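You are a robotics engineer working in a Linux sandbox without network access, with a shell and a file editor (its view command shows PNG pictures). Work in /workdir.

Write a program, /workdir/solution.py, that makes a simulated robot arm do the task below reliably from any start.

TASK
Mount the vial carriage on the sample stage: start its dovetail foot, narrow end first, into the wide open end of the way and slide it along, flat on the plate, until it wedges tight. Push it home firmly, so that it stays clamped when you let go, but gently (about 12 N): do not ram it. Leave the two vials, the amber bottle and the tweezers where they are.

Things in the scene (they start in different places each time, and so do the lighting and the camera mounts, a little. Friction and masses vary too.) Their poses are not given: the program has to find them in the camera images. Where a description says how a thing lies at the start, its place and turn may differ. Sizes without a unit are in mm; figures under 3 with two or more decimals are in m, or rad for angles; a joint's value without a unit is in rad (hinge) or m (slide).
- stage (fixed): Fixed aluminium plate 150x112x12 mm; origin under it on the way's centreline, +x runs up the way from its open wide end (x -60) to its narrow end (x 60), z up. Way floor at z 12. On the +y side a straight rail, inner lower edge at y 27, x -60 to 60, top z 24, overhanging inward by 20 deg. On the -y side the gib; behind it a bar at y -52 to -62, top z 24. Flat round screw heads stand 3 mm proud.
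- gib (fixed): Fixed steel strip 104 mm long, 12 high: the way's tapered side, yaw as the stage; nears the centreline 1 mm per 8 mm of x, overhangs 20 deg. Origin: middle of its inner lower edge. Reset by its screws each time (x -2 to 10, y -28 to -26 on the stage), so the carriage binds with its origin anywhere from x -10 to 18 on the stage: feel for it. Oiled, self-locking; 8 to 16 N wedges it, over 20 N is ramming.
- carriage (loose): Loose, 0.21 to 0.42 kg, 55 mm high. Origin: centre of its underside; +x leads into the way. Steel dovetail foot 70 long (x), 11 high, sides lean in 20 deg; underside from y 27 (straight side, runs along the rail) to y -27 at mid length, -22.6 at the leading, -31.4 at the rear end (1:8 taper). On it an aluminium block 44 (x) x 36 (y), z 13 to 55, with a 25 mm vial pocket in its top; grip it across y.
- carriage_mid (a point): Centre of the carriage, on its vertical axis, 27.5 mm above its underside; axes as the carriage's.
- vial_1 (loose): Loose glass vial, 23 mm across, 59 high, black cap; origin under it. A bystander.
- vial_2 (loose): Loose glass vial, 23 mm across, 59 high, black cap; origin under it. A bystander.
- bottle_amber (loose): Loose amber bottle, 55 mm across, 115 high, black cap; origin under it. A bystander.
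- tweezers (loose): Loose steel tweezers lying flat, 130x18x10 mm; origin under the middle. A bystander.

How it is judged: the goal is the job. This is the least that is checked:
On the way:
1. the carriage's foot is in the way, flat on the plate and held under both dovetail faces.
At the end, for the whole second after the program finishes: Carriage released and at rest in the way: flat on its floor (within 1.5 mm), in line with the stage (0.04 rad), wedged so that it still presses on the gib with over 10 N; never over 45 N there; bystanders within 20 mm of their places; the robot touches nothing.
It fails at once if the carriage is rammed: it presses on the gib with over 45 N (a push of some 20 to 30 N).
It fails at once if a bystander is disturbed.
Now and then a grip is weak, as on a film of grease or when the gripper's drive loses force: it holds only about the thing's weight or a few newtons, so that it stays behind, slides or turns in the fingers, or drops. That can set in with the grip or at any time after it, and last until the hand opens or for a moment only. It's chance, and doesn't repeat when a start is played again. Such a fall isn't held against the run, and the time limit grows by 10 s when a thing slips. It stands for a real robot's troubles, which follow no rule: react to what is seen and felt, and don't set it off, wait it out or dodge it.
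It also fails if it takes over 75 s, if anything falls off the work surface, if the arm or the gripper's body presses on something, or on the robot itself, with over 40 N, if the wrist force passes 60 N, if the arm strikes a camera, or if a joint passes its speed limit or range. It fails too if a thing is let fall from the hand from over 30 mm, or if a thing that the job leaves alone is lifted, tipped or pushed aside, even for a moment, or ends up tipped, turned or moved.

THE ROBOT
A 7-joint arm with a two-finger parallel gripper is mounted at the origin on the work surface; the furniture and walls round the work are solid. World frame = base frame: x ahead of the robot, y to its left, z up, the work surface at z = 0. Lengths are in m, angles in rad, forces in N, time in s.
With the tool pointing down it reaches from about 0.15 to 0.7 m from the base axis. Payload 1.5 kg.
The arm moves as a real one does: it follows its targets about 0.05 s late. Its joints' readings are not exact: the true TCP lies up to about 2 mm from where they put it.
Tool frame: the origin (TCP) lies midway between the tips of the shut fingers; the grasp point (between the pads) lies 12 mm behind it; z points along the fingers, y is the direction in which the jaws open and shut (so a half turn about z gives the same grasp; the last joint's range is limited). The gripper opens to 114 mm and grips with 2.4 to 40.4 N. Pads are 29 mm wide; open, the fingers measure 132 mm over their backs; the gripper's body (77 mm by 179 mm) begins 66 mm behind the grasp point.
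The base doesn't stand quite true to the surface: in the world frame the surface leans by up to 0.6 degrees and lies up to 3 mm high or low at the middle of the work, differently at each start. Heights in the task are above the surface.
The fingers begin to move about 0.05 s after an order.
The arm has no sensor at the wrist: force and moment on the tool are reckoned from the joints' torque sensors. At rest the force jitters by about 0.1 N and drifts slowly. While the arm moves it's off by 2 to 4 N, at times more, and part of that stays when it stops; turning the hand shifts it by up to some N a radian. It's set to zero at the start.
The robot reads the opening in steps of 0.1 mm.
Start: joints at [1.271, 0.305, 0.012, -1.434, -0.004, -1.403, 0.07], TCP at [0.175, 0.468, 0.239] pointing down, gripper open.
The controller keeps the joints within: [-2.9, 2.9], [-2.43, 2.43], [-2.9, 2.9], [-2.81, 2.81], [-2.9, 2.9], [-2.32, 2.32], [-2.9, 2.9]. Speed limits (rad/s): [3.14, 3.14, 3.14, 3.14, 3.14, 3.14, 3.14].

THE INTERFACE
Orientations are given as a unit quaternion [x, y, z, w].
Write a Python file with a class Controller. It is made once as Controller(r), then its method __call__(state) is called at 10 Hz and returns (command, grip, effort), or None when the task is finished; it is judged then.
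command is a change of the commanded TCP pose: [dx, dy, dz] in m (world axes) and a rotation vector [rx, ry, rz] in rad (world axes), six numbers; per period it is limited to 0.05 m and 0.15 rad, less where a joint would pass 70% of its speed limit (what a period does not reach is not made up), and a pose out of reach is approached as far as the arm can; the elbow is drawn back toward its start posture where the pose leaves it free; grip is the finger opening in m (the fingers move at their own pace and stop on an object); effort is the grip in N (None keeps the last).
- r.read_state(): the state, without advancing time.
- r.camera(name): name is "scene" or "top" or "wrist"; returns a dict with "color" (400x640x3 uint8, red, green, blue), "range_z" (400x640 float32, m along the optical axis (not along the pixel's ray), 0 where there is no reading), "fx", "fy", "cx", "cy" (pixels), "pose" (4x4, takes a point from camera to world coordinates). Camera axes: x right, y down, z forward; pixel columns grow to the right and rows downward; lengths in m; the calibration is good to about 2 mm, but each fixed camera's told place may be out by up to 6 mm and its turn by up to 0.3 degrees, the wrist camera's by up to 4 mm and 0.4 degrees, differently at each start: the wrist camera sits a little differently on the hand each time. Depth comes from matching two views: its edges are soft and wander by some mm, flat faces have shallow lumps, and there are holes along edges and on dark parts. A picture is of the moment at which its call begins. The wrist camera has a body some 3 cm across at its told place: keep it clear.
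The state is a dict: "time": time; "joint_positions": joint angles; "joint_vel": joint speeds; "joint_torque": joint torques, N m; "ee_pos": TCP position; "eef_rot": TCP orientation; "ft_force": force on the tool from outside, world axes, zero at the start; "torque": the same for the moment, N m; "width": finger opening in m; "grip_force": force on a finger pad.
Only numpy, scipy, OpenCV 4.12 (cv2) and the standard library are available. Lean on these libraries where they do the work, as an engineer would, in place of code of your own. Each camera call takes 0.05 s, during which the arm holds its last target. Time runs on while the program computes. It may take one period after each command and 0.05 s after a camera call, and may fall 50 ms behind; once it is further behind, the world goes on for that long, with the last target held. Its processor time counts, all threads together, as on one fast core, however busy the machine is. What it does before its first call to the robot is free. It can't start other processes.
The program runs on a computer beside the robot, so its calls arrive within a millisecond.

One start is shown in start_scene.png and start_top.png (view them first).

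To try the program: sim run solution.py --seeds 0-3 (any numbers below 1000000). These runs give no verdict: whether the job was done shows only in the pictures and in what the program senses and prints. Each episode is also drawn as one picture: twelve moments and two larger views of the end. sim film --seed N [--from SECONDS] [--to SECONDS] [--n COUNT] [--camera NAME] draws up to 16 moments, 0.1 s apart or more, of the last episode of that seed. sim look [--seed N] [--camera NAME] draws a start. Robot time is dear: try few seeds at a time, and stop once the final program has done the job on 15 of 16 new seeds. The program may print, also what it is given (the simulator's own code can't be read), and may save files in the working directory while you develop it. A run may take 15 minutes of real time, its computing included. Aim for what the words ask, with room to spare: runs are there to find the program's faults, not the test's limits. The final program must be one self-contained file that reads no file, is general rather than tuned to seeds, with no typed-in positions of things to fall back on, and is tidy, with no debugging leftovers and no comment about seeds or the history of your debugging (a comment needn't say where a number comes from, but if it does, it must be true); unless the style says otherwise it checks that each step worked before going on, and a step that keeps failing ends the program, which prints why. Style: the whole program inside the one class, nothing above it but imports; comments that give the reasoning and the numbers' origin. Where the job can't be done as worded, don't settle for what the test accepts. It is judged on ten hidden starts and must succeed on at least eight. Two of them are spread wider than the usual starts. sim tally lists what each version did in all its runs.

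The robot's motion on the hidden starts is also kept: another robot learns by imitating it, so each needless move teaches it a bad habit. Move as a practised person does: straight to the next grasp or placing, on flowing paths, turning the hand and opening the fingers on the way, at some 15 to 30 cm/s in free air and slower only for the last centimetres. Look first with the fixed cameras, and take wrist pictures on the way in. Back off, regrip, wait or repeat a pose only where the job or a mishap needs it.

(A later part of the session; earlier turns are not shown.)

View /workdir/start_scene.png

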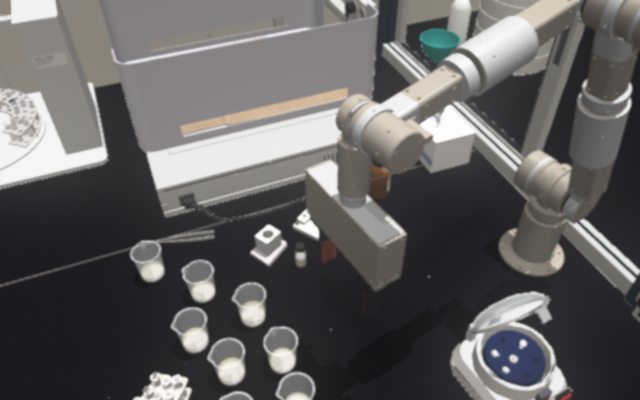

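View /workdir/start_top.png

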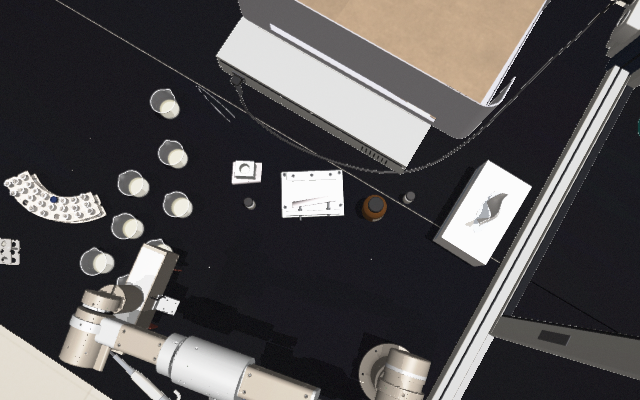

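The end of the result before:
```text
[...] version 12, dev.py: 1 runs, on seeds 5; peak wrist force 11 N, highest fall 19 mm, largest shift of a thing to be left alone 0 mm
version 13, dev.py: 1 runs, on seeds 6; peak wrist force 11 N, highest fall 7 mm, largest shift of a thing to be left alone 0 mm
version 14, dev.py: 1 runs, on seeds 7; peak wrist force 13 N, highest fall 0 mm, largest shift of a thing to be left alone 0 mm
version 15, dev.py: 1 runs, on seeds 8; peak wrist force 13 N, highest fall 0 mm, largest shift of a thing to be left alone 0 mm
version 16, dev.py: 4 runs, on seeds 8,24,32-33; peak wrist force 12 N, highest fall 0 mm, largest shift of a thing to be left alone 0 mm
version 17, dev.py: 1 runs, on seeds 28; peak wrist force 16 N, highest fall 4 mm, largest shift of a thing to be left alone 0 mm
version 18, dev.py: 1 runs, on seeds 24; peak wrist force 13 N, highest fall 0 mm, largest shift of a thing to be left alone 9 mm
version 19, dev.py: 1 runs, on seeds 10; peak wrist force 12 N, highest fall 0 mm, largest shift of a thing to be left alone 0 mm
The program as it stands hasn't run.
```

```bash
cd /workdir && cat tail.py show.py; sim tally --help; sim tally | head -20; python3 show.py 24 l | head -150; ls -t pics | head
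```

```bash
cd /workdir && sim film --seed 24 --n 16 --camera top
```

```text

import pickle, time, traceback
_Base = Controller
class Controller(_Base):
    def __init__(s, r):
        super().__init__(r); s.log=[]; s.pics=[]; s.fits=[]
    def __call__(s, st):
        t=time.process_time()
        try: out=super().__call__(st)
        except Exception: traceback.print_exc(); print(traceback.format_exc()); out=None
        g=s.job; names=[]
        while g is not None and getattr(g,'gi_frame',None): names.append(g.gi_code.co_name); g=g.gi_yieldfrom
        s.log.append(dict(st=st,hand=s.hand,target=s.target,stage=getattr(s,'stage',None),held=s.held,car=getattr(s,'carriage',None),vials=np.array(getattr(s,'vials',[])),ph=[n for n in names if n not in('_job','_follow')],cpu=time.process_time()-t,out=out))
        if '_recover' in names and not hasattr(s,'k'): s.k="data/r_%d.pkl"%time.time_ns(); print("LOG",s.k)
        if hasattr(s,'k') and len(s.log)%3==0: pickle.dump((s.log,s.pics[-6:],s.fits),open(s.k,'wb'))
        if out is None:
            k=getattr(s,'k',"data/r_%d.pkl"%time.time_ns()); pickle.dump((s.log,s.pics[-60:],s.fits),open(k,'wb')); print("LOG",k)
        return out
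    def _picture(s,n):
        p=super()._picture(n); s.pics.append(dict(t=s.state['time'],jpg=cv2.imencode('.jpg',p['color'][...,::-1],[1,97])[1],z=(p['range_z']*2e4).clip(0,65535).astype('u2'),pose=p['pose'],**{k:p[k] for k in('fx','fy','cx','cy')})); return p
    def _fit(s,p,m,*a):
        o=super()._fit(p,m,*a); s.fits.append((s.state['time'],'S' if m is s.stage_model else 'C' if m is s.carriage_model else 'P',p.get('hand'),o)); return o
import pickle,sys,numpy as np
from solution import Controller as C
from scipy.spatial.transform import Rotation as R
np.set_printoptions(precision=1,suppress=True,linewidth=220,floatmode='fixed',sign=' ')
log,pics,fits=pickle.load(open('data/run%s.pkl'%sys.argv[1],'rb'))
inv=np.linalg.inv
U=np.r_[[1e3]*3,[57.3]*3]
V=lambda T:C._vector(T)*U
S=log[-1]['stage']
what=sys.argv[2]
if 'f' in what:
  print('vials',C._apply(inv(S),log[0]['vials'])*1e3,C._apply(inv(S),log[-1]['vials'])*1e3)
  for t,k,h,o in fits:
    if h is not None: print('%.2f'%t,k,V(inv(S)@o[0]),'%.2f %.2f'%o[1:3],V(inv(h)@o[0]) if k=='C' else '')
if 'l' in what:
  for a,l in zip(log,log[1:]):
    st=l['st']
    if len(sys.argv)>3 and not any(p in sys.argv[3] for p in a['ph']): continue
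    H=l['held'] if l['held'] is not None else np.eye(4)
    Sx=l['stage'];F=st['ft_force'];M=st['torque']-np.cross(l['hand'][:3,:3]@[.0125,.0475,-.174],F)
    e=C._step(a['target'],l['hand']);e=np.r_[e[:3]@Sx[:3,:3],e[3:]@Sx[:3,:3]]*U
    print('%.2f'%st['time'],a['ph'][-1][:6] if a['ph'] else '',V(inv(Sx)@l['hand']@H),'e',e,'F',F@Sx[:3,:3],'w%.1f g%.0f q7 %.2f cpu%d'%(st['width']*1e3,st['grip_force'],st['joint_positions'][6],l['cpu']*1e3))
usage: sim tally [-h] [program]

positional arguments:
  program

options:
  -h, --help  show this help message and exit
versions 1-7: 50 runs
version 8, dev.py: 3 runs, on seeds 1-3; peak wrist force 67 N, highest fall 0 mm, largest shift of a thing to be left alone 0 mm
version 9, dev.py: 1 runs, on seeds 3; peak wrist force 22 N, highest fall 0 mm, largest shift of a thing to be left alone 0 mm
version 10, dev.py: 2 runs, on seeds 0,28; peak wrist force 12 N, highest fall 0 mm, largest shift of a thing to be left alone 1 mm
version 11, dev.py: 1 runs, on seeds 4; peak wrist force 11 N, highest fall 0 mm, largest shift of a thing to be left alone 0 mm
version 12, dev.py: 1 runs, on seeds 5; peak wrist force 11 N, highest fall 19 mm, largest shift of a thing to be left alone 0 mm
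version 13, dev.py: 1 runs, on seeds 6; peak wrist force 11 N, highest fall 7 mm, largest shift of a thing to be left alone 0 mm
version 14, dev.py: 1 runs, on seeds 7; peak wrist force 13 N, highest fall 0 mm, largest shift of a thing to be left alone 0 mm
version 15, dev.py: 1 runs, on seeds 8; peak wrist force 13 N, highest fall 0 mm, largest shift of a thing to be left alone 0 mm
version 16, dev.py: 4 runs, on seeds 8,24,32-33; peak wrist force 12 N, highest fall 0 mm, largest shift of a thing to be left alone 0 mm
version 17, dev.py: 1 runs, on seeds 28; peak wrist force 16 N, highest fall 4 mm, largest shift of a thing to be left alone 0 mm
version 18, dev.py: 1 runs, on seeds 24; peak wrist force 13 N, highest fall 0 mm, largest shift of a thing to be left alone 9 mm
version 19, dev.py: 1 runs, on seeds 10; peak wrist force 12 N, highest fall 0 mm, largest shift of a thing to be left alone 0 mm
The program as it stands hasn't run.
0.37 _pick [-236.6 -178.4  236.3    0.1    0.3  157.7] e [-1.0 -1.8  1.5  0.0  0.0  0.6] F [ 0.0 -0.9 -0.6] w111.8 g0 q7 0.07 cpu0
0.47 _pick [-236.8 -174.8  235.6    0.1   -0.1  156.2] e [-4.4 -6.0  4.9  0.2  0.4  1.6] F [-1.6 -3.6 -0.8] w102.0 g0 q7 0.09 cpu0
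0.57 _pick [-231.3 -161.9  231.6   -0.1   -0.2  152.8] e [-4.0 -5.2  7.5  0.4  0.4  2.0] F [ 0.3 -2.1  0.3] w90.9 g0 q7 0.12 cpu0
0.67 _pick [-225.0 -147.4  223.8   -0.0   -0.2  148.2] e [-4.4 -6.4  8.1  0.4  0.3  2.4] F [-1.0 -3.2 -0.5] w79.6 g0 q7 0.16 cpu0
0.77 _pick [-217.5 -130.2  213.9    0.0   -0.1  142.7] e [-4.8 -7.8  8.2  0.3  0.2  2.9] F [-1.3 -2.1  0.0] w68.3 g0 q7 0.21 cpu0
0.87 _pick [-209.1 -110.4  202.7    0.0   -0.1  136.4] e [-5.2 -8.8  8.2  0.3  0.2  3.2] F [-1.3 -2.1  0.6] w57.0 g0 q7 0.27 cpu0
0.97 _pick [-199.8  -88.8  190.6    0.0   -0.1  129.5] e [-5.4 -9.7  8.2  0.2  0.1  3.4] F [ 0.3 -2.3 -1.5] w52.6 g0 q7 0.33 cpu0
1.07 _pick [-190.2  -66.0  177.9    0.1   -0.1  122.2] e [ -5.6 -10.1   8.0   0.1   0.1   3.5] F [-2.2 -1.3 -1.3] w52.1 g0 q7 0.40 cpu0
1.17 _pick [-179.9  -42.9  164.6    0.1   -0.0  114.7] e [ -5.3 -10.4   7.3   0.1  -0.0   3.5] F [-0.1 -0.8 -1.5] w52.0 g0 q7 0.47 cpu0
1.27 _pick [-168.3  -21.2  150.4   -0.1    0.2  107.3] e [ -3.4 -11.5   5.4  -0.2  -0.2   3.2] F [-0.5 -1.6 -0.4] w52.0 g0 q7 0.54 cpu0
1.37 _pick [-158.5    1.1  138.1   -0.1    0.2  100.0] e [ -2.7 -10.8   4.7  -0.2  -0.2   2.9] F [-0.6 -1.8  0.1] w52.0 g0 q7 0.61 cpu0
1.47 _pick [-148.9   22.8  127.2   -0.1    0.1   93.4] e [-1.4 -8.7  4.3 -0.2 -0.2  2.4] F [-1.8 -0.0  0.1] w52.0 g0 q7 0.68 cpu0
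1.57 _pick [-139.2   43.6  115.5   -0.5    0.4   87.7] e [-0.8 -7.4  3.9 -0.2 -0.2  2.1] F [-1.1 -0.7  0.9] w52.0 g0 q7 0.74 cpu33
1.72 _pick [-135.4   55.6  107.7   -0.5    0.7   83.2] e [-2.2 -8.8  3.8 -0.4 -0.2  1.8] F [-1.5 -2.2  1.5] w52.0 g0 q7 0.78 cpu0
1.82 _pick [-132.0   68.6   99.6   -0.3    0.5   79.8] e [-2.5 -5.3  4.9 -0.1 -0.1  1.5] F [-1.0 -0.2  0.9] w52.0 g0 q7 0.82 cpu0
1.92 _pick [-125.4   80.2   90.4   -0.4    0.1   77.4] e [ 2.1  1.5  5.4  0.3 -0.2  0.6] F [ 0.5  1.4 -0.1] w52.0 g0 q7 0.84 cpu0
2.02 _pick [-128.4   82.6   81.2    0.0    0.3   76.8] e [-0.9  3.4  5.8  0.3  0.2  0.1] F [-1.4 -1.2 -0.5] w52.0 g0 q7 0.85 cpu0
2.12 _pick [-130.1   81.0   70.4   -0.0    0.4   76.9] e [-2.6  1.9  5.8  0.2  0.2  0.2] F [-0.8  0.0 -0.1] w52.0 g0 q7 0.85 cpu0
2.22 _pick [-130.6   79.2   58.4   -0.1    0.5   77.1] e [-3.1  0.1  5.0  0.1  0.0  0.4] F [-1.3  0.1  0.0] w52.0 g0 q7 0.85 cpu0
2.32 _pick [-130.8   77.9   46.8   -0.2    0.6   77.2] e [-3.2 -1.1  4.0 -0.0 -0.0  0.5] F [-2.5 -1.1  0.2] w52.0 g0 q7 0.86 cpu0
2.42 _pick [-128.8   78.6   36.8   -0.3    0.6   77.0] e [-1.3 -0.3  3.2 -0.0 -0.1  0.3] F [-1.1 -0.3 -0.5] w52.0 g0 q7 0.86 cpu0
2.52 _pick [-127.4   79.3   28.9   -0.3    0.6   76.9] e [ 0.1  0.3  2.2 -0.1 -0.1  0.2] F [-1.0  0.6  0.2] w52.0 g0 q7 0.86 cpu0
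2.62 _pick [-126.3   79.8   23.8   -0.3    0.6   76.7] e [ 1.1  0.9  0.8 -0.1 -0.1  0.0] F [-0.4 -0.4 -0.3] w52.0 g0 q7 0.86 cpu0
2.72 _pick [-125.6   80.5   22.1   -0.3    0.6   76.6] e [ 1.9  1.5 -0.6 -0.1 -0.1 -0.1] F [-2.2  0.9 -0.8] w52.0 g0 q7 0.87 cpu0
2.82 _pick [-125.6   80.4   21.2   -0.3    0.6   76.6] e [ 1.9  1.4 -1.4 -0.1 -0.2 -0.1] F [-2.3 -0.8  0.2] w49.6 g0 q7 0.87 cpu0
2.92 _pick [-126.1   79.6   20.3   -0.4    0.7   76.7] e [ 1.4  0.7 -2.3 -0.1 -0.2 -0.0] F [-1.6 -0.7 -0.0] w39.8 g0 q7 0.87 cpu0
3.02 _pick [-127.5   78.1    1.0   -0.0   -0.4 -103.2] e [ 0.5  0.7 -2.5 -0.1 -0.2  0.0] F [-0.2  0.6  0.2] w35.9 g35 q7 0.88 cpu32
3.17 _carry [-126.4   76.6    1.8    0.1   -0.6 -103.2] e [ 1.6 -0.8 -4.8 -0.3 -0.3 -0.0] F [-1.1 -1.5 -3.2] w35.9 g35 q7 0.88 cpu0
3.27 _carry [-125.9   75.7    6.2    0.3   -0.7 -103.1] e [ 2.1 -2.0 -7.1 -0.3 -0.3  0.0] F [-2.3  0.3 -3.8] w35.9 g35 q7 0.89 cpu28
3.42 _carry [-126.1   75.9   16.6    0.3   -0.6 -103.1] e [ 2.0 -1.8 -7.0 -0.3 -0.2  0.0] F [-0.5 -1.3 -5.0] w35.9 g35 q7 0.89 cpu0
3.52 _carry [-128.0   77.9   28.9   -0.0   -0.3 -103.0] e [-0.2  0.0 -4.4  0.0  0.0  0.0] F [-1.3  0.8 -3.4] w35.9 g35 q7 0.89 cpu0
3.62 _carry [-128.7   77.9   38.7   -0.3   -0.2 -102.0] e [-3.9 -0.3 -1.6  0.2  0.1 -0.4] F [-1.0 -0.1 -3.8] w35.9 g35 q7 0.88 cpu27
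3.77 _carry [-124.8   78.1   43.8   -0.5   -0.4 -100.0] e [-5.3 -0.3  1.7  0.0  0.0 -1.1] F [-2.7 -1.2 -3.3] w35.9 g35 q7 0.85 cpu0
3.87 _carry [-119.5   81.3   45.0   -1.1   -0.0  -96.9] e [-7.0  2.5  2.8  0.4  0.2 -1.6] F [-2.4  0.8 -2.9] w35.9 g35 q7 0.79 cpu0
3.97 _carry [-109.8   80.4   44.2   -1.3   -0.2  -92.8] e [-5.9  1.8  2.1  0.2 -0.1 -2.1] F [-2.2 -1.1 -2.3] w35.9 g35 q7 0.70 cpu31
4.12 _carry [-99.1  82.2  43.7  -2.0  -0.1 -87.7] e [-3.9  4.2  1.5  0.3 -0.0 -2.5] F [-3.4 -0.7 -3.7] w35.9 g35 q7 0.60 cpu0
4.22 _carry [-91.7  77.9  43.9  -2.4  -0.4 -81.6] e [-5.3  1.4  1.5  0.1 -0.3 -2.5] F [-1.7 -0.3 -3.8] w35.9 g35 q7 0.49 cpu0
4.32 _carry [-81.3  74.7  42.7  -3.1  -0.6 -75.7] e [-3.8  0.9  1.2 -0.0 -0.5 -3.2] F [-1.2 -0.3 -2.6] w35.9 g35 q7 0.37 cpu38
4.47 _carry [-70.8  77.4  43.1  -3.6  -0.0 -68.4] e [-0.3  6.6  1.0  0.7 -0.5 -3.0] F [ 0.6  1.9 -4.7] w35.9 g35 q7 0.23 cpu0
4.57 _carry [-67.0  69.6  43.4  -4.6  -0.4 -61.2] e [-2.0  3.4  1.0  0.3 -0.4 -3.0] F [ 0.9 -0.1 -3.5] w35.9 g35 q7 0.10 cpu0
4.67 _carry [-63.0  63.2  43.4  -5.5  -0.5 -54.0] e [-2.1  2.6  0.7  0.3 -0.4 -3.2] F [-1.3 -2.2 -2.8] w35.9 g35 q7 -0.03 cpu26
4.82 _carry [-58.5  60.8  43.4  -6.3  -0.1 -47.1] e [ 0.0  6.8  0.6  0.7 -0.2 -3.7] F [-0.8  0.6 -3.8] w35.9 g35 q7 -0.16 cpu0
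4.92 _carry [-56.6  52.8  43.6  -7.2  -0.2 -40.0] e [ 1.1  6.4  0.6  0.6 -0.3 -3.8] F [-0.4 -0.5 -2.9] w35.9 g35 q7 -0.28 cpu0
5.02 _carry [-58.1  44.8  44.2  -7.9  -0.2 -32.9] e [ 1.6  6.6  0.4  0.6 -0.2 -3.6] F [-1.5 -2.1 -3.2] w35.9 g35 q7 -0.39 cpu37
5.17 _carry [-61.2  35.8  44.2  -8.6  -0.1 -26.0] e [ 0.1  6.1  0.5  0.7 -0.1 -3.2] F [-0.5 -0.1 -2.9] w35.9 g35 q7 -0.49 cpu0
5.27 _carry [-61.9  27.2  44.0  -9.4  -0.2 -19.9] e [ 2.1  6.0  0.4  0.6 -0.1 -3.1] F [-0.5 -1.3 -3.1] w35.9 g35 q7 -0.58 cpu0
5.37 _carry [-63.1  20.4  44.5 -10.0  -0.2 -14.6] e [ 4.4  7.2  0.9  0.7 -0.2 -3.1] F [ 0.8 -2.0 -3.0] w35.9 g35 q7 -0.65 cpu28
5.52 _carry [-69.1  11.1  45.2 -10.5  -0.1  -9.9] e [ 1.9  5.1  1.6  0.6 -0.1 -2.8] F [-0.1 -0.7 -1.7] w35.9 g35 q7 -0.71 cpu0
5.62 _carry [-72.0   4.6  45.8 -10.9  -0.0  -5.6] e [ 2.1  4.4  2.2  0.6 -0.0 -2.0] F [-0.4 -0.4 -1.3] w35.9 g35 q7 -0.76 cpu0
5.72 _carry [-75.0  -2.9  43.8 -11.4  -0.0  -2.6] e [ 1.5  2.0  1.8  0.5 -0.0 -1.3] F [ 1.5 -1.6 -1.6] w35.9 g35 q7 -0.80 cpu28
5.87 _carry [-78.7  -9.1  42.6 -12.0  -0.0  -0.6] e [-1.2 -2.5 -0.2  0.0 -0.0 -0.4] F [-0.1 -1.8 -3.5] w35.9 g35 q7 -0.82 cpu0
5.97 _carry [-79.0 -10.5  43.1 -12.2  -0.2   0.1] e [-1.3 -4.3 -1.7 -0.3 -0.2  0.0] F [ 1.8 -1.6 -3.6] w35.9 g35 q7 -0.83 cpu31
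6.12 _land [-76.9  -8.5  42.1 -12.2  -0.4  -0.2] e [ 1.1 -2.3 -1.3 -0.3 -0.3 -0.2] F [ 2.3 -1.8 -2.4] w35.9 g35 q7 -0.83 cpu0
6.22 _land [-75.6  -7.0  40.2 -12.3  -0.3  -0.5] e [ 3.0 -0.7 -1.1 -0.3 -0.3 -0.5] F [ 0.6 -1.2 -3.3] w35.9 g35 q7 -0.84 cpu0
6.32 _land [-75.3  -5.5  37.1 -12.0  -0.5  -0.2] e [ 3.7  0.7 -0.8 -0.1 -0.5 -0.2] F [ 1.5 -1.2 -3.3] w35.9 g35 q7 -0.84 cpu28
6.47 _land [-80.7  -9.2  34.7 -12.4  -0.1  -0.2] e [-0.9 -2.8 -0.4 -0.4 -0.1 -0.3] F [ 0.3 -0.6 -3.3] w35.9 g35 q7 -0.84 cpu0
6.57 _land [-83.1 -10.3  32.2 -12.3  -0.1   0.2] e [-2.5 -3.9  0.1 -0.3 -0.0  0.2] F [-0.4 -1.2 -1.9] w35.9 g35 q7 -0.84 cpu0
6.67 _land [-85.6 -10.7  29.4 -12.3   0.1   0.3] e [-4.1 -4.3  0.3 -0.3  0.1  0.3] F [-0.4 -0.9 -2.2] w35.9 g35 q7 -0.85 cpu0
6.77 _land [-83.8  -8.7  26.5 -12.2  -0.1   0.2] e [-2.0 -3.1  0.3 -0.2 -0.0  0.2] F [ 0.8 -0.7 -3.1] w35.9 g35 q7 -0.85 cpu27
6.92 _land [-81.5  -5.4  24.0 -12.1  -0.1  -0.1] e [ 0.4 -1.1  0.5 -0.1 -0.1 -0.1] F [ 0.7 -0.3 -3.2] w35.9 g35 q7 -0.85 cpu0
7.02 _land [-81.2  -3.3  21.9 -12.1  -0.1  -0.3] e [ 0.7 -0.3  1.0 -0.1 -0.0 -0.3] F [-0.2 -3.7 -0.8] w36.9 g2 q7 -0.86 cpu0
7.12 _land [-81.7  -2.4  20.3 -11.6  -0.2  -0.8] e [ 0.1  0.3  1.7 -1.0 -0.1 -0.8] F [-0.3 -2.5  3.8] w37.6 g2 q7 -0.85 cpu0
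7.22 _land [-83.1  -5.0  16.7 -10.1  -0.3  -0.4] e [-1.3 -2.5 -0.0 -1.5 -0.3 -0.4] F [ 0.7 -1.9  4.2] w39.9 g2 q7 -0.83 cpu0
7.32 _relax [-83.9  -5.3  16.0  -9.3  -0.3  -0.4] e [-1.5 -1.8 -0.6 -0.0 -0.1 -0.2] F [-0.3 -2.5  3.3] w39.9 g2 q7 -0.83 cpu0
7.42 _relax [-85.4  -1.8  35.2   9.3   0.5 179.5] e [-0.8 -0.3 -0.4  0.4  0.1 -0.1] F [-0.1 -2.5 -0.3] w39.8 g2 q7 -0.83 cpu0
7.52 _open [-85.1  -1.7  35.3   9.6   0.6 179.4] e [-0.5 -0.2 -0.2  0.1  0.0 -0.1] F [ 0.5 -2.1 -1.2] w41.2 g0 q7 -0.84 cpu0
7.62 _open [-84.2  -1.0  35.5   9.6   0.6 179.4] e [ 0.4  0.5 -0.1  0.1 -0.0 -0.2] F [ 0.8 -1.1  0.6] w49.7 g0 q7 -0.84 cpu41
7.77 _pick [-81.8   0.7  35.1   9.3   1.1 179.2] e [ 3.0  2.2 -0.1 -0.2  0.4 -0.1] F [-1.4 -0.9 -1.0] w51.9 g0 q7 -0.84 cpu0
7.87 _pick [-78.9   3.0  34.6   8.1   3.3 178.4] e [ 6.4  4.3  0.2 -0.4  0.7 -0.3] F [ 0.9 -0.3  0.5] w52.0 g0 q7 -0.79 cpu0
7.97 _pick [-83.5   0.1  33.6   6.9   5.7 178.1] e [ 2.5  1.3  0.3 -0.9  1.6  0.2] F [ 1.5 -1.8  0.2] w52.0 g0 q7 -0.73 cpu0
8.07 _pick [-88.1  -2.6  32.3   5.0   9.0 177.7] e [-1.5 -1.7  0.2 -1.1  1.9  0.7] F [ 0.3 -1.1  0.1] w52.0 g0 q7 -0.65 cpu0
8.17 _pick [-90.4  -3.6  31.0   3.1  12.4 176.9] e [-3.1 -2.8 -0.0 -1.1  1.9  0.7] F [ 0.4 -1.3 -0.8] w52.0 g0 q7 -0.58 cpu0
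8.27 _pick [-91.0  -3.5  29.9   1.5  15.2 176.0] e [-3.1 -2.8 -0.3 -0.8  1.5  0.5] F [-0.1 -1.5 -0.4] w52.0 g0 q7 -0.52 cpu0
8.37 _pick [-91.2  -3.5  29.2   0.4  16.9 175.4] e [-3.1 -2.9 -0.7 -0.5  0.7  0.3] F [-1.3 -1.8 -0.5] w52.0 g0 q7 -0.49 cpu0
8.47 _pick [-89.7  -2.2  29.4   0.0  17.5 175.0] e [-1.6 -1.6 -0.5 -0.1  0.1  0.1] F [-0.7 -0.8 -0.4] w52.0 g0 q7 -0.48 cpu0
8.57 _pick [-87.8  -0.5  29.9  -0.1  17.6 174.8] e [ 0.3  0.1  0.1  0.0  0.0 -0.2] F [ 0.4 -1.4 -1.2] w49.6 g0 q7 -0.48 cpu0
8.67 _pick [-86.3   0.9  30.2  -0.2  17.7 174.5] e [ 1.7  1.5  0.3  0.1 -0.0 -0.4] F [-0.1 -0.8  0.2] w39.8 g0 q7 -0.48 cpu0
8.77 _pick [-89.7   0.4   7.2   0.3 -14.1  -4.6] e [ 1.6  1.0  0.3  0.1 -0.1 -0.4] F [ 1.0  0.7  0.1] w36.1 g35 q7 -0.48 cpu24
8.92 _carry [-89.8   0.3   7.4   0.2 -14.1  -4.7] e [ 1.5  0.8 -2.5  0.1 -0.1 -0.5] F [ 1.2  0.7 -2.0] w36.1 g35 q7 -0.48 cpu0
9.02 _carry [-90.6  -2.7  10.4  -0.1 -14.5  -4.3] e [ 1.3 -1.9 -7.4 -0.4 -0.3 -0.2] F [ 0.9 -1.2 -4.4] w36.1 g35 q7 -0.48 cpu34
9.17 _carry [-92.6  -3.3  19.7  -0.1 -14.3  -4.0] e [-0.8 -2.7 -7.2 -0.3 -0.2  0.1] F [-0.5 -2.3 -6.1] w36.1 g35 q7 -0.49 cpu0
9.27 _carry [-94.5  -3.8  30.3  -0.6 -13.3  -3.4] e [-4.1 -2.9 -5.3  0.2 -0.6  0.5] F [-2.3 -3.3 -3.9] w36.1 g35 q7 -0.52 cpu0
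9.37 _carry [-93.8  -3.9  39.2  -3.1 -10.1  -2.5] e [-8.7 -1.9 -1.9  1.6 -1.9  0.2] F [-2.6 -3.5 -4.4] w36.1 g35 q7 -0.59 cpu29
9.52 _carry [-84.2  -0.5  44.7  -7.0  -5.3  -2.0] e [-4.5  3.4  2.3  2.2 -2.3 -1.0] F [-3.3 -3.1 -3.2] w36.1 g35 q7 -0.72 cpu0
9.62 _carry [-78.3  -2.2  45.4 -10.3  -1.6  -0.2] e [-1.5  3.4  2.2  1.6 -1.5 -0.2] F [ 1.5  0.1 -3.4] w36.1 g35 q7 -0.84 cpu0
9.72 _carry [-66.1   3.8  45.5 -10.9  -1.1  -0.3] e [10.5  9.7  2.0  1.0 -1.1 -0.4] F [ 6.6  2.3 -3.2] w36.1 g35 q7 -0.88 cpu35
9.87 _land [-81.3  -8.7  44.4 -12.1   0.3   0.2] e [-3.8 -2.4  1.9 -0.1  0.3  0.2] F [-0.3 -1.7 -3.8] w36.1 g35 q7 -0.88 cpu0
9.97 _land [-81.1  -8.3  43.7 -11.9   0.3   0.1] e [-2.8 -2.0  3.3  0.0  0.3 -0.0] F [-0.6 -1.4 -1.4] w36.1 g35 q7 -0.88 cpu0
10.07 _land [-80.5  -6.7  41.5 -11.8   0.2  -0.3] e [-1.1 -0.5  3.6  0.1  0.3 -0.2] F [ 1.8 -1.8 -2.2] w36.1 g35 q7 -0.88 cpu37
10.22 _land [-79.3  -6.0  37.5 -11.9   0.0  -0.4] e [ 1.0  0.2  2.3  0.1  0.1 -0.2] F [ 1.1 -1.7 -1.3] w36.1 g35 q7 -0.88 cpu0
10.32 _land [-80.1  -6.5  33.6 -12.0  -0.1  -0.3] e [ 1.2 -0.3  1.4 -0.0 -0.0 -0.2] F [ 0.4 -2.6 -2.8] w36.1 g35 q7 -0.88 cpu0
10.42 _land [-81.2  -6.7  30.1 -12.0  -0.1  -0.2] e [ 1.1 -0.4  0.8 -0.1 -0.1 -0.0] F [ 0.6 -0.5 -2.3] w36.1 g35 q7 -0.88 cpu0
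10.52 _land [-82.2  -6.9  26.9 -12.0  -0.2   0.0] e [ 0.3 -1.5  0.4 -0.1 -0.1  0.1] F [ 0.8 -1.9 -3.2] w36.1 g35 q7 -0.88 cpu41
10.67 _land [-83.3  -7.3  23.9 -12.1  -0.2   0.2] e [-0.8 -3.2  0.1 -0.2 -0.1  0.2] F [ 0.6 -1.0 -2.5] w36.1 g35 q7 -0.88 cpu0
10.77 _land [-82.6  -6.5  21.0 -12.2  -0.2   0.2] e [-0.1 -3.6 -0.2 -0.2 -0.2  0.2] F [-0.4 -1.7 -1.6] w36.1 g35 q7 -0.88 cpu0
10.87 _land [-82.0  -2.1  18.0 -11.3  -0.1  -0.5] e [ 0.6  0.5 -1.0 -1.0 -0.0 -0.4] F [-1.2 -1.0 -2.0] w36.1 g35 q7 -0.87 cpu0
10.97 _land [-79.8  -1.7  14.6  -9.7  -0.4  -0.4] e [ 2.7  0.7 -2.5 -1.4 -0.3 -0.4] F [ 0.0 -2.2 -0.7] w36.1 g35 q7 -0.86 cpu35
11.12 _land [-82.8  -1.7  13.9  -7.3  -0.2   0.0] e [-0.2  0.3 -1.9 -1.2 -0.1  0.0] F [ 0.8 -2.5 -1.7] w36.1 g35 q7 -0.84 cpu0
11.22 _land [-82.4  -2.1  13.6  -5.5  -0.2  -0.0] e [ 0.1  0.5 -1.4 -0.9 -0.1 -0.0] F [ 0.1 -1.4 -3.8] w36.1 g35 q7 -0.82 cpu1
11.32 _land [-82.8  -3.3  13.3  -4.0  -0.1   0.0] e [-0.3 -0.0 -0.9 -0.8 -0.1  0.0] F [-0.3 -1.8 -3.8] w36.1 g35 q7 -0.80 cpu0
11.42 _land [-82.7  -3.4  13.8  -2.7  -0.2  -0.0] e [ 0.0  0.2 -0.1 -0.6 -0.0  0.0] F [ 1.1 -0.8 -2.3] w36.1 g35 q7 -0.78 cpu36
11.57 _land [-82.6  -2.8  14.3  -1.5  -0.1  -0.1] e [ 0.2  1.2  0.9 -0.3  0.1 -0.0] F [ 0.3 -1.2 -2.7] w36.1 g35 q7 -0.77 cpu0
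11.67 _land [-81.1  -2.8  14.3  -0.8  -0.1  -0.2] e [ 1.6  1.4  1.2 -0.3  0.0 -0.2] F [ 0.0 -1.5 -2.8] w36.1 g35 q7 -0.75 cpu0
11.77 _land [-81.4  -3.2  14.1  -0.3  -0.1  -0.2] e [ 1.4  1.2  1.2 -0.1  0.0 -0.2] F [ 0.5 -0.7 -4.0] w36.1 g35 q7 -0.75 cpu0
11.87 _land [-82.8  -4.4  13.9  -0.0  -0.1  -0.0] e [-0.0  0.1  1.1 -0.0  0.1  0.0] F [ 0.6  0.9 -3.6] w36.1 g35 q7 -0.74 cpu0
11.97 _slide [-84.4  -5.8  13.3   0.0   0.1   0.2] e [-2.9 -1.4  1.3  0.0  0.1  0.2] F [-1.5 -2.4 -2.9] w36.1 g35 q7 -0.74 cpu0
12.07 _slide [-81.4  -5.4  12.8   0.1   0.0   0.3] e [-3.4 -1.2  1.2  0.1  0.0  0.3] F [ 0.7 -0.8 -3.3] w36.1 g35 q7 -0.75 cpu21
12.22 _slide [-76.9  -4.4  12.3   0.2   0.1   0.3] e [-4.2 -0.6  1.2  0.2  0.1  0.3] F [ 0.1 -1.1 -2.6] w36.1 g35 q7 -0.76 cpu0
12.32 _slide [-70.4  -4.6  11.8   0.1   0.0   0.3] e [-4.4 -1.1  1.1  0.1  0.0  0.3] F [-1.1 -1.0 -2.1] w36.1 g35 q7 -0.77 cpu0
12.42 _slide [-62.5  -3.5  11.6   0.1   0.0   0.1] e [-4.0 -0.5  1.2  0.1  0.0  0.1] F [-0.4 -2.5 -2.2] w36.1 g35 q7 -0.78 cpu0
12.52 _slide [-54.9  -2.5  11.6   0.1   0.1   0.1] e [-4.5  0.0  1.7  0.1  0.1  0.1] F [-1.2 -0.3 -0.9] w36.1 g35 q7 -0.80 cpu12
12.67 _slide [-45.8  -0.5  11.6   0.2   0.2  -0.1] e [-3.4  1.4  1.9  0.2  0.2 -0.1] F [-1.9 -0.9  0.8] w36.1 g35 q7 -0.81 cpu0
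12.77 _slide [-41.0  -1.4  11.7   0.2   0.3   0.3] e [-6.1  0.1  2.1  0.2  0.3  0.3] F [-2.5 -1.9  1.2] w36.1 g35 q7 -0.83 cpu0
12.87 _slide [-32.8  -0.6  11.7   0.2   0.2   0.1] e [-4.6  0.5  2.2  0.2  0.2  0.1] F [-1.5 -1.7  3.4] w36.1 g34 q7 -0.84 cpu0
12.97 _slide [-27.3  -0.6  11.7   0.2   0.2   0.1] e [-4.4  0.2  2.1  0.2  0.2  0.1] F [-2.6 -2.1  5.3] w36.1 g34 q7 -0.85 cpu12
13.12 _slide [-23.4  -0.5  11.7   0.2   0.3   0.1] e [-4.0 -0.0  1.9  0.2  0.3  0.1] F [-2.3 -3.1  4.9] w36.1 g34 q7 -0.86 cpu0
13.22 _slide [-10.2  -0.3  32.6   0.2   3.6 179.6] e [-0.9 -0.1  1.2  0.1  0.1  0.4] F [-0.3 -0.2  0.5] w38.6 g0 q7 -0.87 cpu0
13.32 _open [ -6.3   0.4  32.3   0.3   3.8 179.3] e [ 3.0  0.5  0.9 -0.0 -0.1  0.2] F [-0.7 -1.5 -1.2] w48.1 g0 q7 -0.88 cpu0
13.42 _get_b [ -7.4  -0.3  32.4   0.3   3.7 179.1] e [ 5.3 -0.1  0.8 -0.0 -0.0 -0.1] F [-0.4 -1.8  0.5] w51.5 g0 q7 -0.87 cpu0
13.52 _get_b [-12.4  -1.3  33.3   0.4   4.1 178.9] e [ 8.8 -1.0  1.3 -0.2 -0.1 -0.4] F [ 0.9 -1.9 -0.8] w51.9 g0 q7 -0.85 cpu0
13.62 _get_b [-26.8   1.2  33.7  -0.1   3.9 179.2] e [ 5.7  1.5  1.2  0.3  0.4 -0.3] F [ 1.6 -2.0 -0.2] w52.0 g0 q7 -0.83 cpu0
13.72 _get_b [-40.4   0.2  33.9  -0.0   4.2 179.7] e [ 4.0  0.5  0.7  0.1  0.3 -0.0] F [ 2.2 -0.5  0.2] w52.0 g0 q7 -0.81 cpu0
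13.82 _get_b [ -52.9   -1.1   33.9   -0.0    4.6 -179.9] e [ 1.6 -0.8  0.3  0.1  0.3  0.2] F [ 1.2 -1.7  0.3] w52.0 g0 q7 -0.78 cpu0
13.92 _get_b [ -61.7   -1.9   33.9   -0.0    4.8 -179.6] e [-1.1 -1.5 -0.0  0.0  0.2  0.4] F [ 0.0 -2.6 -0.5] w49.6 g0 q7 -0.77 cpu0
14.02 _get_b [ -63.7   -1.4   34.0    0.0    4.9 -179.7] e [-2.3 -1.1 -0.0 -0.0  0.1  0.3] F [-0.1 -1.0 -0.3] w39.8 g0 q7 -0.77 cpu0
14.12 _get_b [ -62.7   -1.0   33.9    0.0    5.0 -179.8] e [-1.3 -0.6 -0.1 -0.0 -0.0  0.2] F [ 0.5 -0.7 -0.1] w28.7 g0 q7 -0.76 cpu0
14.22 _push_ [ -62.2   -0.6   33.9    0.0    5.0 -179.9] e [-3.3 -0.2 -0.1 -0.0 -0.0  0.1] F [ 0.4 -1.4 -1.3] w17.3 g0 q7 -0.76 cpu0
14.32 _push_ [ -60.9   -0.4   33.3    0.0    5.0 -179.8] e [-4.5 -0.0 -0.7 -0.0 -0.0  0.3] F [-0.7  0.2 -0.9] w8.0 g0 q7 -0.77 cpu0
14.42 _push_ [ -57.0   -0.6   32.5    0.1    5.1 -179.8] e [-3.1 -0.2 -1.5 -0.1 -0.1  0.2] F [-1.9  0.2 -0.6] w6.2 g0 q7 -0.77 cpu0
14.52 _push_ [ -54.5   -0.6   32.7    0.1    5.0 -179.8] e [-3.1 -0.2 -1.3 -0.1 -0.0  0.2] F [-0.5 -2.4 -1.3] w6.0 g0 q7 -0.78 cpu0
14.62 _push_ [ -51.3   -0.5   33.2    0.1    5.0 -179.9] e [-2.4 -0.2 -0.8 -0.1 -0.0  0.1] F [-0.3 -0.1 -1.7] w6.0 g0 q7 -0.78 cpu1
14.72 _push_ [ -48.5   -0.4   33.6    0.0    5.0 -179.9] e [-2.0 -0.0 -0.4 -0.0 -0.0  0.1] F [-1.4 -2.2 -0.8] w6.0 g0 q7 -0.79 cpu0
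14.82 _push_ [ -45.8   -0.3   33.8    0.0    5.0 -180.0] e [-1.9  0.1 -0.2 -0.0 -0.0  0.0] F [-1.2 -1.3 -1.5] w6.0 g0 q7 -0.79 cpu0
14.92 _push_ [ -43.2   -0.2   34.0   -0.0    5.0 -180.0] e [-1.8  0.1 -0.0  0.0  0.0  0.0] F [-1.5 -0.4  0.5] w6.0 g0 q7 -0.80 cpu0
15.02 _push_ [ -40.6   -0.2   34.0   -0.0    5.0 -180.0] e [-1.7  0.1  0.0  0.0  0.0  0.0] F [-1.8 -1.1 -1.0] w6.0 g0 q7 -0.80 cpu0
15.12 _push_ [ -38.1   -0.2   34.1   -0.0    5.0 -180.0] e [-1.7  0.1  0.1  0.0  0.0  0.0] F [-1.2  1.4  0.0] w6.0 g0 q7 -0.81 cpu0
15.22 _push_ [ -35.7   -0.1   34.1   -0.0    5.0 -180.0] e [-1.8  0.2  0.1  0.0  0.0  0.0] F [-1.1 -0.5 -1.6] w6.0 g0 q7 -0.81 cpu0
15.32 _push_ [ -33.4    0.1   34.1   -0.1    4.9 -180.0] e [-2.0  0.5  0.1  0.1  0.1  0.0] F [-0.4 -2.1 -0.2] w6.0 g1 q7 -0.81 cpu0
15.42 _push_ [-33.4   0.2  34.2  -0.1   4.7 180.0] e [-4.5  0.5  0.2  0.1  0.3 -0.0] F [-3.5 -1.3 -1.3] w6.0 g2 q7 -0.82 cpu0
15.52 _push_ [-33.3   0.2  34.3  -0.2   4.5 180.0] e [-6.8  0.5  0.3  0.2  0.5 -0.0] F [-6.5 -0.4 -2.0] w6.0 g3 q7 -0.82 cpu0
15.62 _push_ [-33.2   0.2  34.3  -0.3   4.2 180.0] e [-9.3  0.5  0.6  0.3  0.8 -0.0] F [-8.6 -0.5 -1.7] w6.0 g4 q7 -0.82 cpu0
15.72 _push_ [-33.1   0.2  34.3  -0.4   4.0 179.9] e [-11.5   0.5   1.0   0.4   1.0  -0.0] F [-9.5 -0.5 -1.6] w6.0 g5 q7 -0.82 cpu0
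15.82 _push_ [-33.1   0.2  34.4  -0.5   3.8 180.0] e [-13.4   0.5   1.3   0.5   1.2   0.0] F [-9.8 -1.6 -0.6] w6.0 g6 q7 -0.83 cpu0
15.92 _push_ [ -33.1    0.2   34.4   -0.5    3.7 -180.0] e [-15.1   0.5   1.5   0.5   1.3   0.1] F [-11.5  -1.5   0.1] w6.0 g6 q7 -0.83 cpu0
16.02 _push_ [ -33.1    0.2   34.4   -0.6    3.6 -179.9] e [-15.9   0.5   1.7   0.6   1.4   0.1] F [-12.5  -0.7   0.5] w6.0 g6 q7 -0.83 cpu0
16.12 _withd [ -33.1    0.2   34.4   -0.6    3.5 -179.9] e [-13.4   0.5   1.5   0.5   1.3   0.1] F [-11.9  -1.1   0.7] w6.0 g6 q7 -0.83 cpu0
16.22 _withd [ -33.1    0.2   34.5   -0.6    3.6 -180.0] e [-7.6  0.3  1.2  0.4  0.9 -0.0] F [-8.4 -0.3 -3.6] w6.0 g5 q7 -0.83 cpu0
16.32 _withd [ -33.2    0.0   34.8   -0.6    3.7 -179.9] e [-0.6  0.0  1.0  0.2  0.3  0.1] F [-5.0  0.4 -8.0] w6.0 g3 q7 -0.83 cpu0
16.42 _withd [-33.4  -0.5  36.1  -0.5   4.0 180.0] e [ 5.2 -0.6  0.9 -0.0 -0.2 -0.1] F [-0.9 -1.5 -1.4] w6.0 g0 q7 -0.82 cpu0
16.52 _withd [-35.5  -0.3  38.5  -0.4   4.0 179.8] e [ 5.7 -0.5 -3.7 -0.2 -0.4 -0.3] F [ 0.2 -1.0 -0.6] w8.5 g0 q7 -0.82 cpu0
film_68_10.png
film_67_24.png
film_66_28.png
film_65_33.png
film_65_32.png
film_63_24.png
film_62_8.png
film_61_8.png
film_60_7.png
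film_59_6.png
```

```text
picture: /workdir/pics/part_0_24.png
```

View /workdir/pics/film_67_24.png

```bash
cd /workdir && python3 - <<'P'
import pickle,numpy as np
np.set_printoptions(precision=1,suppress=True,linewidth=200)
for n in (24,28,0,8,32,33):
  log,pics,fits=pickle.load(open('data/run%d.pkl'%n,'rb'))
  last=None
  print('seed',n)
  for l in log:
    v=l['vials'][:,:2]*1e3
    if last is None or v.shape!=last.shape or np.abs(v-last).max()>0.5: print('%.2f'%l['st']['time'],l['ph'],v.ravel())
    last=v
P
sim film --seed 24 --from 6.7 --to 10 --n 16 --camera wrist
```

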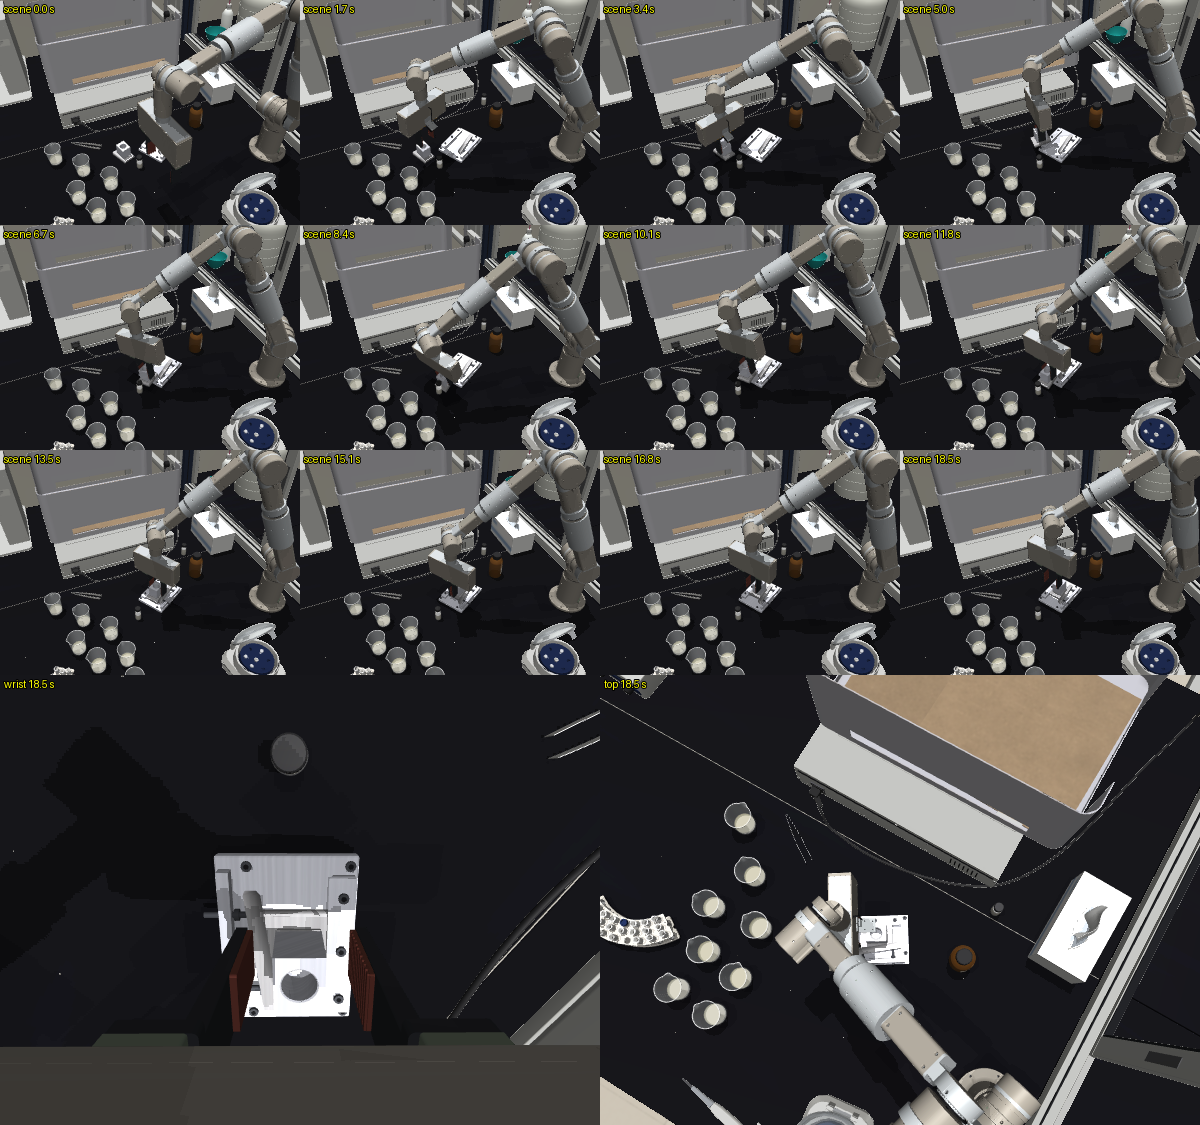

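```text
seed 24
0.00 ['_pick'] [-279.   175.  -304.5  148.3 -269.4  132.8  276.4   50.6 -456.4  -82.5 -463.  -125.9 -136.4   -6.5]
1.57 ['_pick'] [-279.   175.  -304.5  148.3 -269.4  132.8  276.4   50.6 -456.4  -82.5 -463.  -125.9 -136.8   -5.5]
seed 28
0.00 ['_pick'] [-247.9  162.2 -270.4  129.4  310.9  100.9 -309.5   38.4 -376.3 -118.6 -379.9 -166.4 -119.8   11. ]
1.86 ['_pick'] [-247.9  162.2 -270.4  129.4  310.9  100.9 -309.5   38.4 -376.3 -118.6 -379.9 -166.4 -119.6   11.5]
14.21 ['_pick'] [-247.9  162.2 -270.4  129.4  310.9  100.9 -309.5   38.4 -376.3 -118.6 -379.9 -166.4 -119.6   12.1]
seed 0
0.00 ['_pick'] [-346.6   36.8 -361.8    5.9 -121.3  -34.6  158.7   33.5]
14.50 ['_leave', '_pulltest'] [-346.6   36.8 -361.8    5.9  158.7   33.5 -122.   -31.8]
seed 8
0.00 ['_pick'] [ 165.3  -29.9 -145.7    1.8 -297.4   15.3]
3.16 ['_carry'] [ 165.3  -29.9 -297.4   15.3 -143.3    4.1]
3.86 ['_carry'] [ 165.3  -29.9 -297.4   15.3 -145.7    7.2]
4.21 ['_carry'] [ 165.3  -29.9 -297.4   15.3 -144.8    5.4]
4.56 ['_carry'] [ 165.3  -29.9 -297.4   15.3 -143.9    4.9]
seed 32
0.00 ['_pick'] [-258.1  111.1 -246.6   71.9 -289.5   71.  -331.5  -10.   249.5   12.4 -413.9 -166.5 -385.3 -184.4 -416.7 -212.3 -126.5  -14.6]
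1.57 ['_pick'] [-258.1  111.1 -246.6   71.9 -289.5   71.  -331.5  -10.   249.5   12.4 -413.9 -166.5 -385.3 -184.4 -416.7 -212.3 -126.5  -14.6   83.   186. ]
5.03 ['_carry'] [-258.1  111.1 -246.6   71.9 -289.5   71.  -331.5  -10.   249.5   12.4 -413.9 -166.5 -385.3 -184.4 -416.7 -212.3   83.   186.  -125.3  -13.9]
6.08 ['_carry'] [-258.1  111.1 -246.6   71.9 -289.5   71.  -331.5  -10.   249.5   12.4 -413.9 -166.5 -385.3 -184.4 -416.7 -212.3   83.   186.  -127.1  -16.1]
6.42 ['_carry'] [-258.1  111.1 -246.6   71.9 -289.5   71.  -331.5  -10.   249.5   12.4 -413.9 -166.5 -385.3 -184.4 -416.7 -212.3   83.   186.  -128.4  -16. ]
seed 33
0.00 ['_pick'] [-271.8   73.3  255.6   46.1 -115.5  -40.7 -354.5 -226.9]
1.91 ['_pick'] [-271.8   73.3  255.6   46.1 -354.5 -226.9 -117.1  -39.8]
3.96 ['_carry'] [-271.8   73.3  255.6   46.1 -354.5 -226.9 -116.5  -39.8]
5.01 ['_carry'] [-271.8   73.3  255.6   46.1 -354.5 -226.9 -116.1  -40.8]
picture: /workdir/pics/part_1_24.png
```

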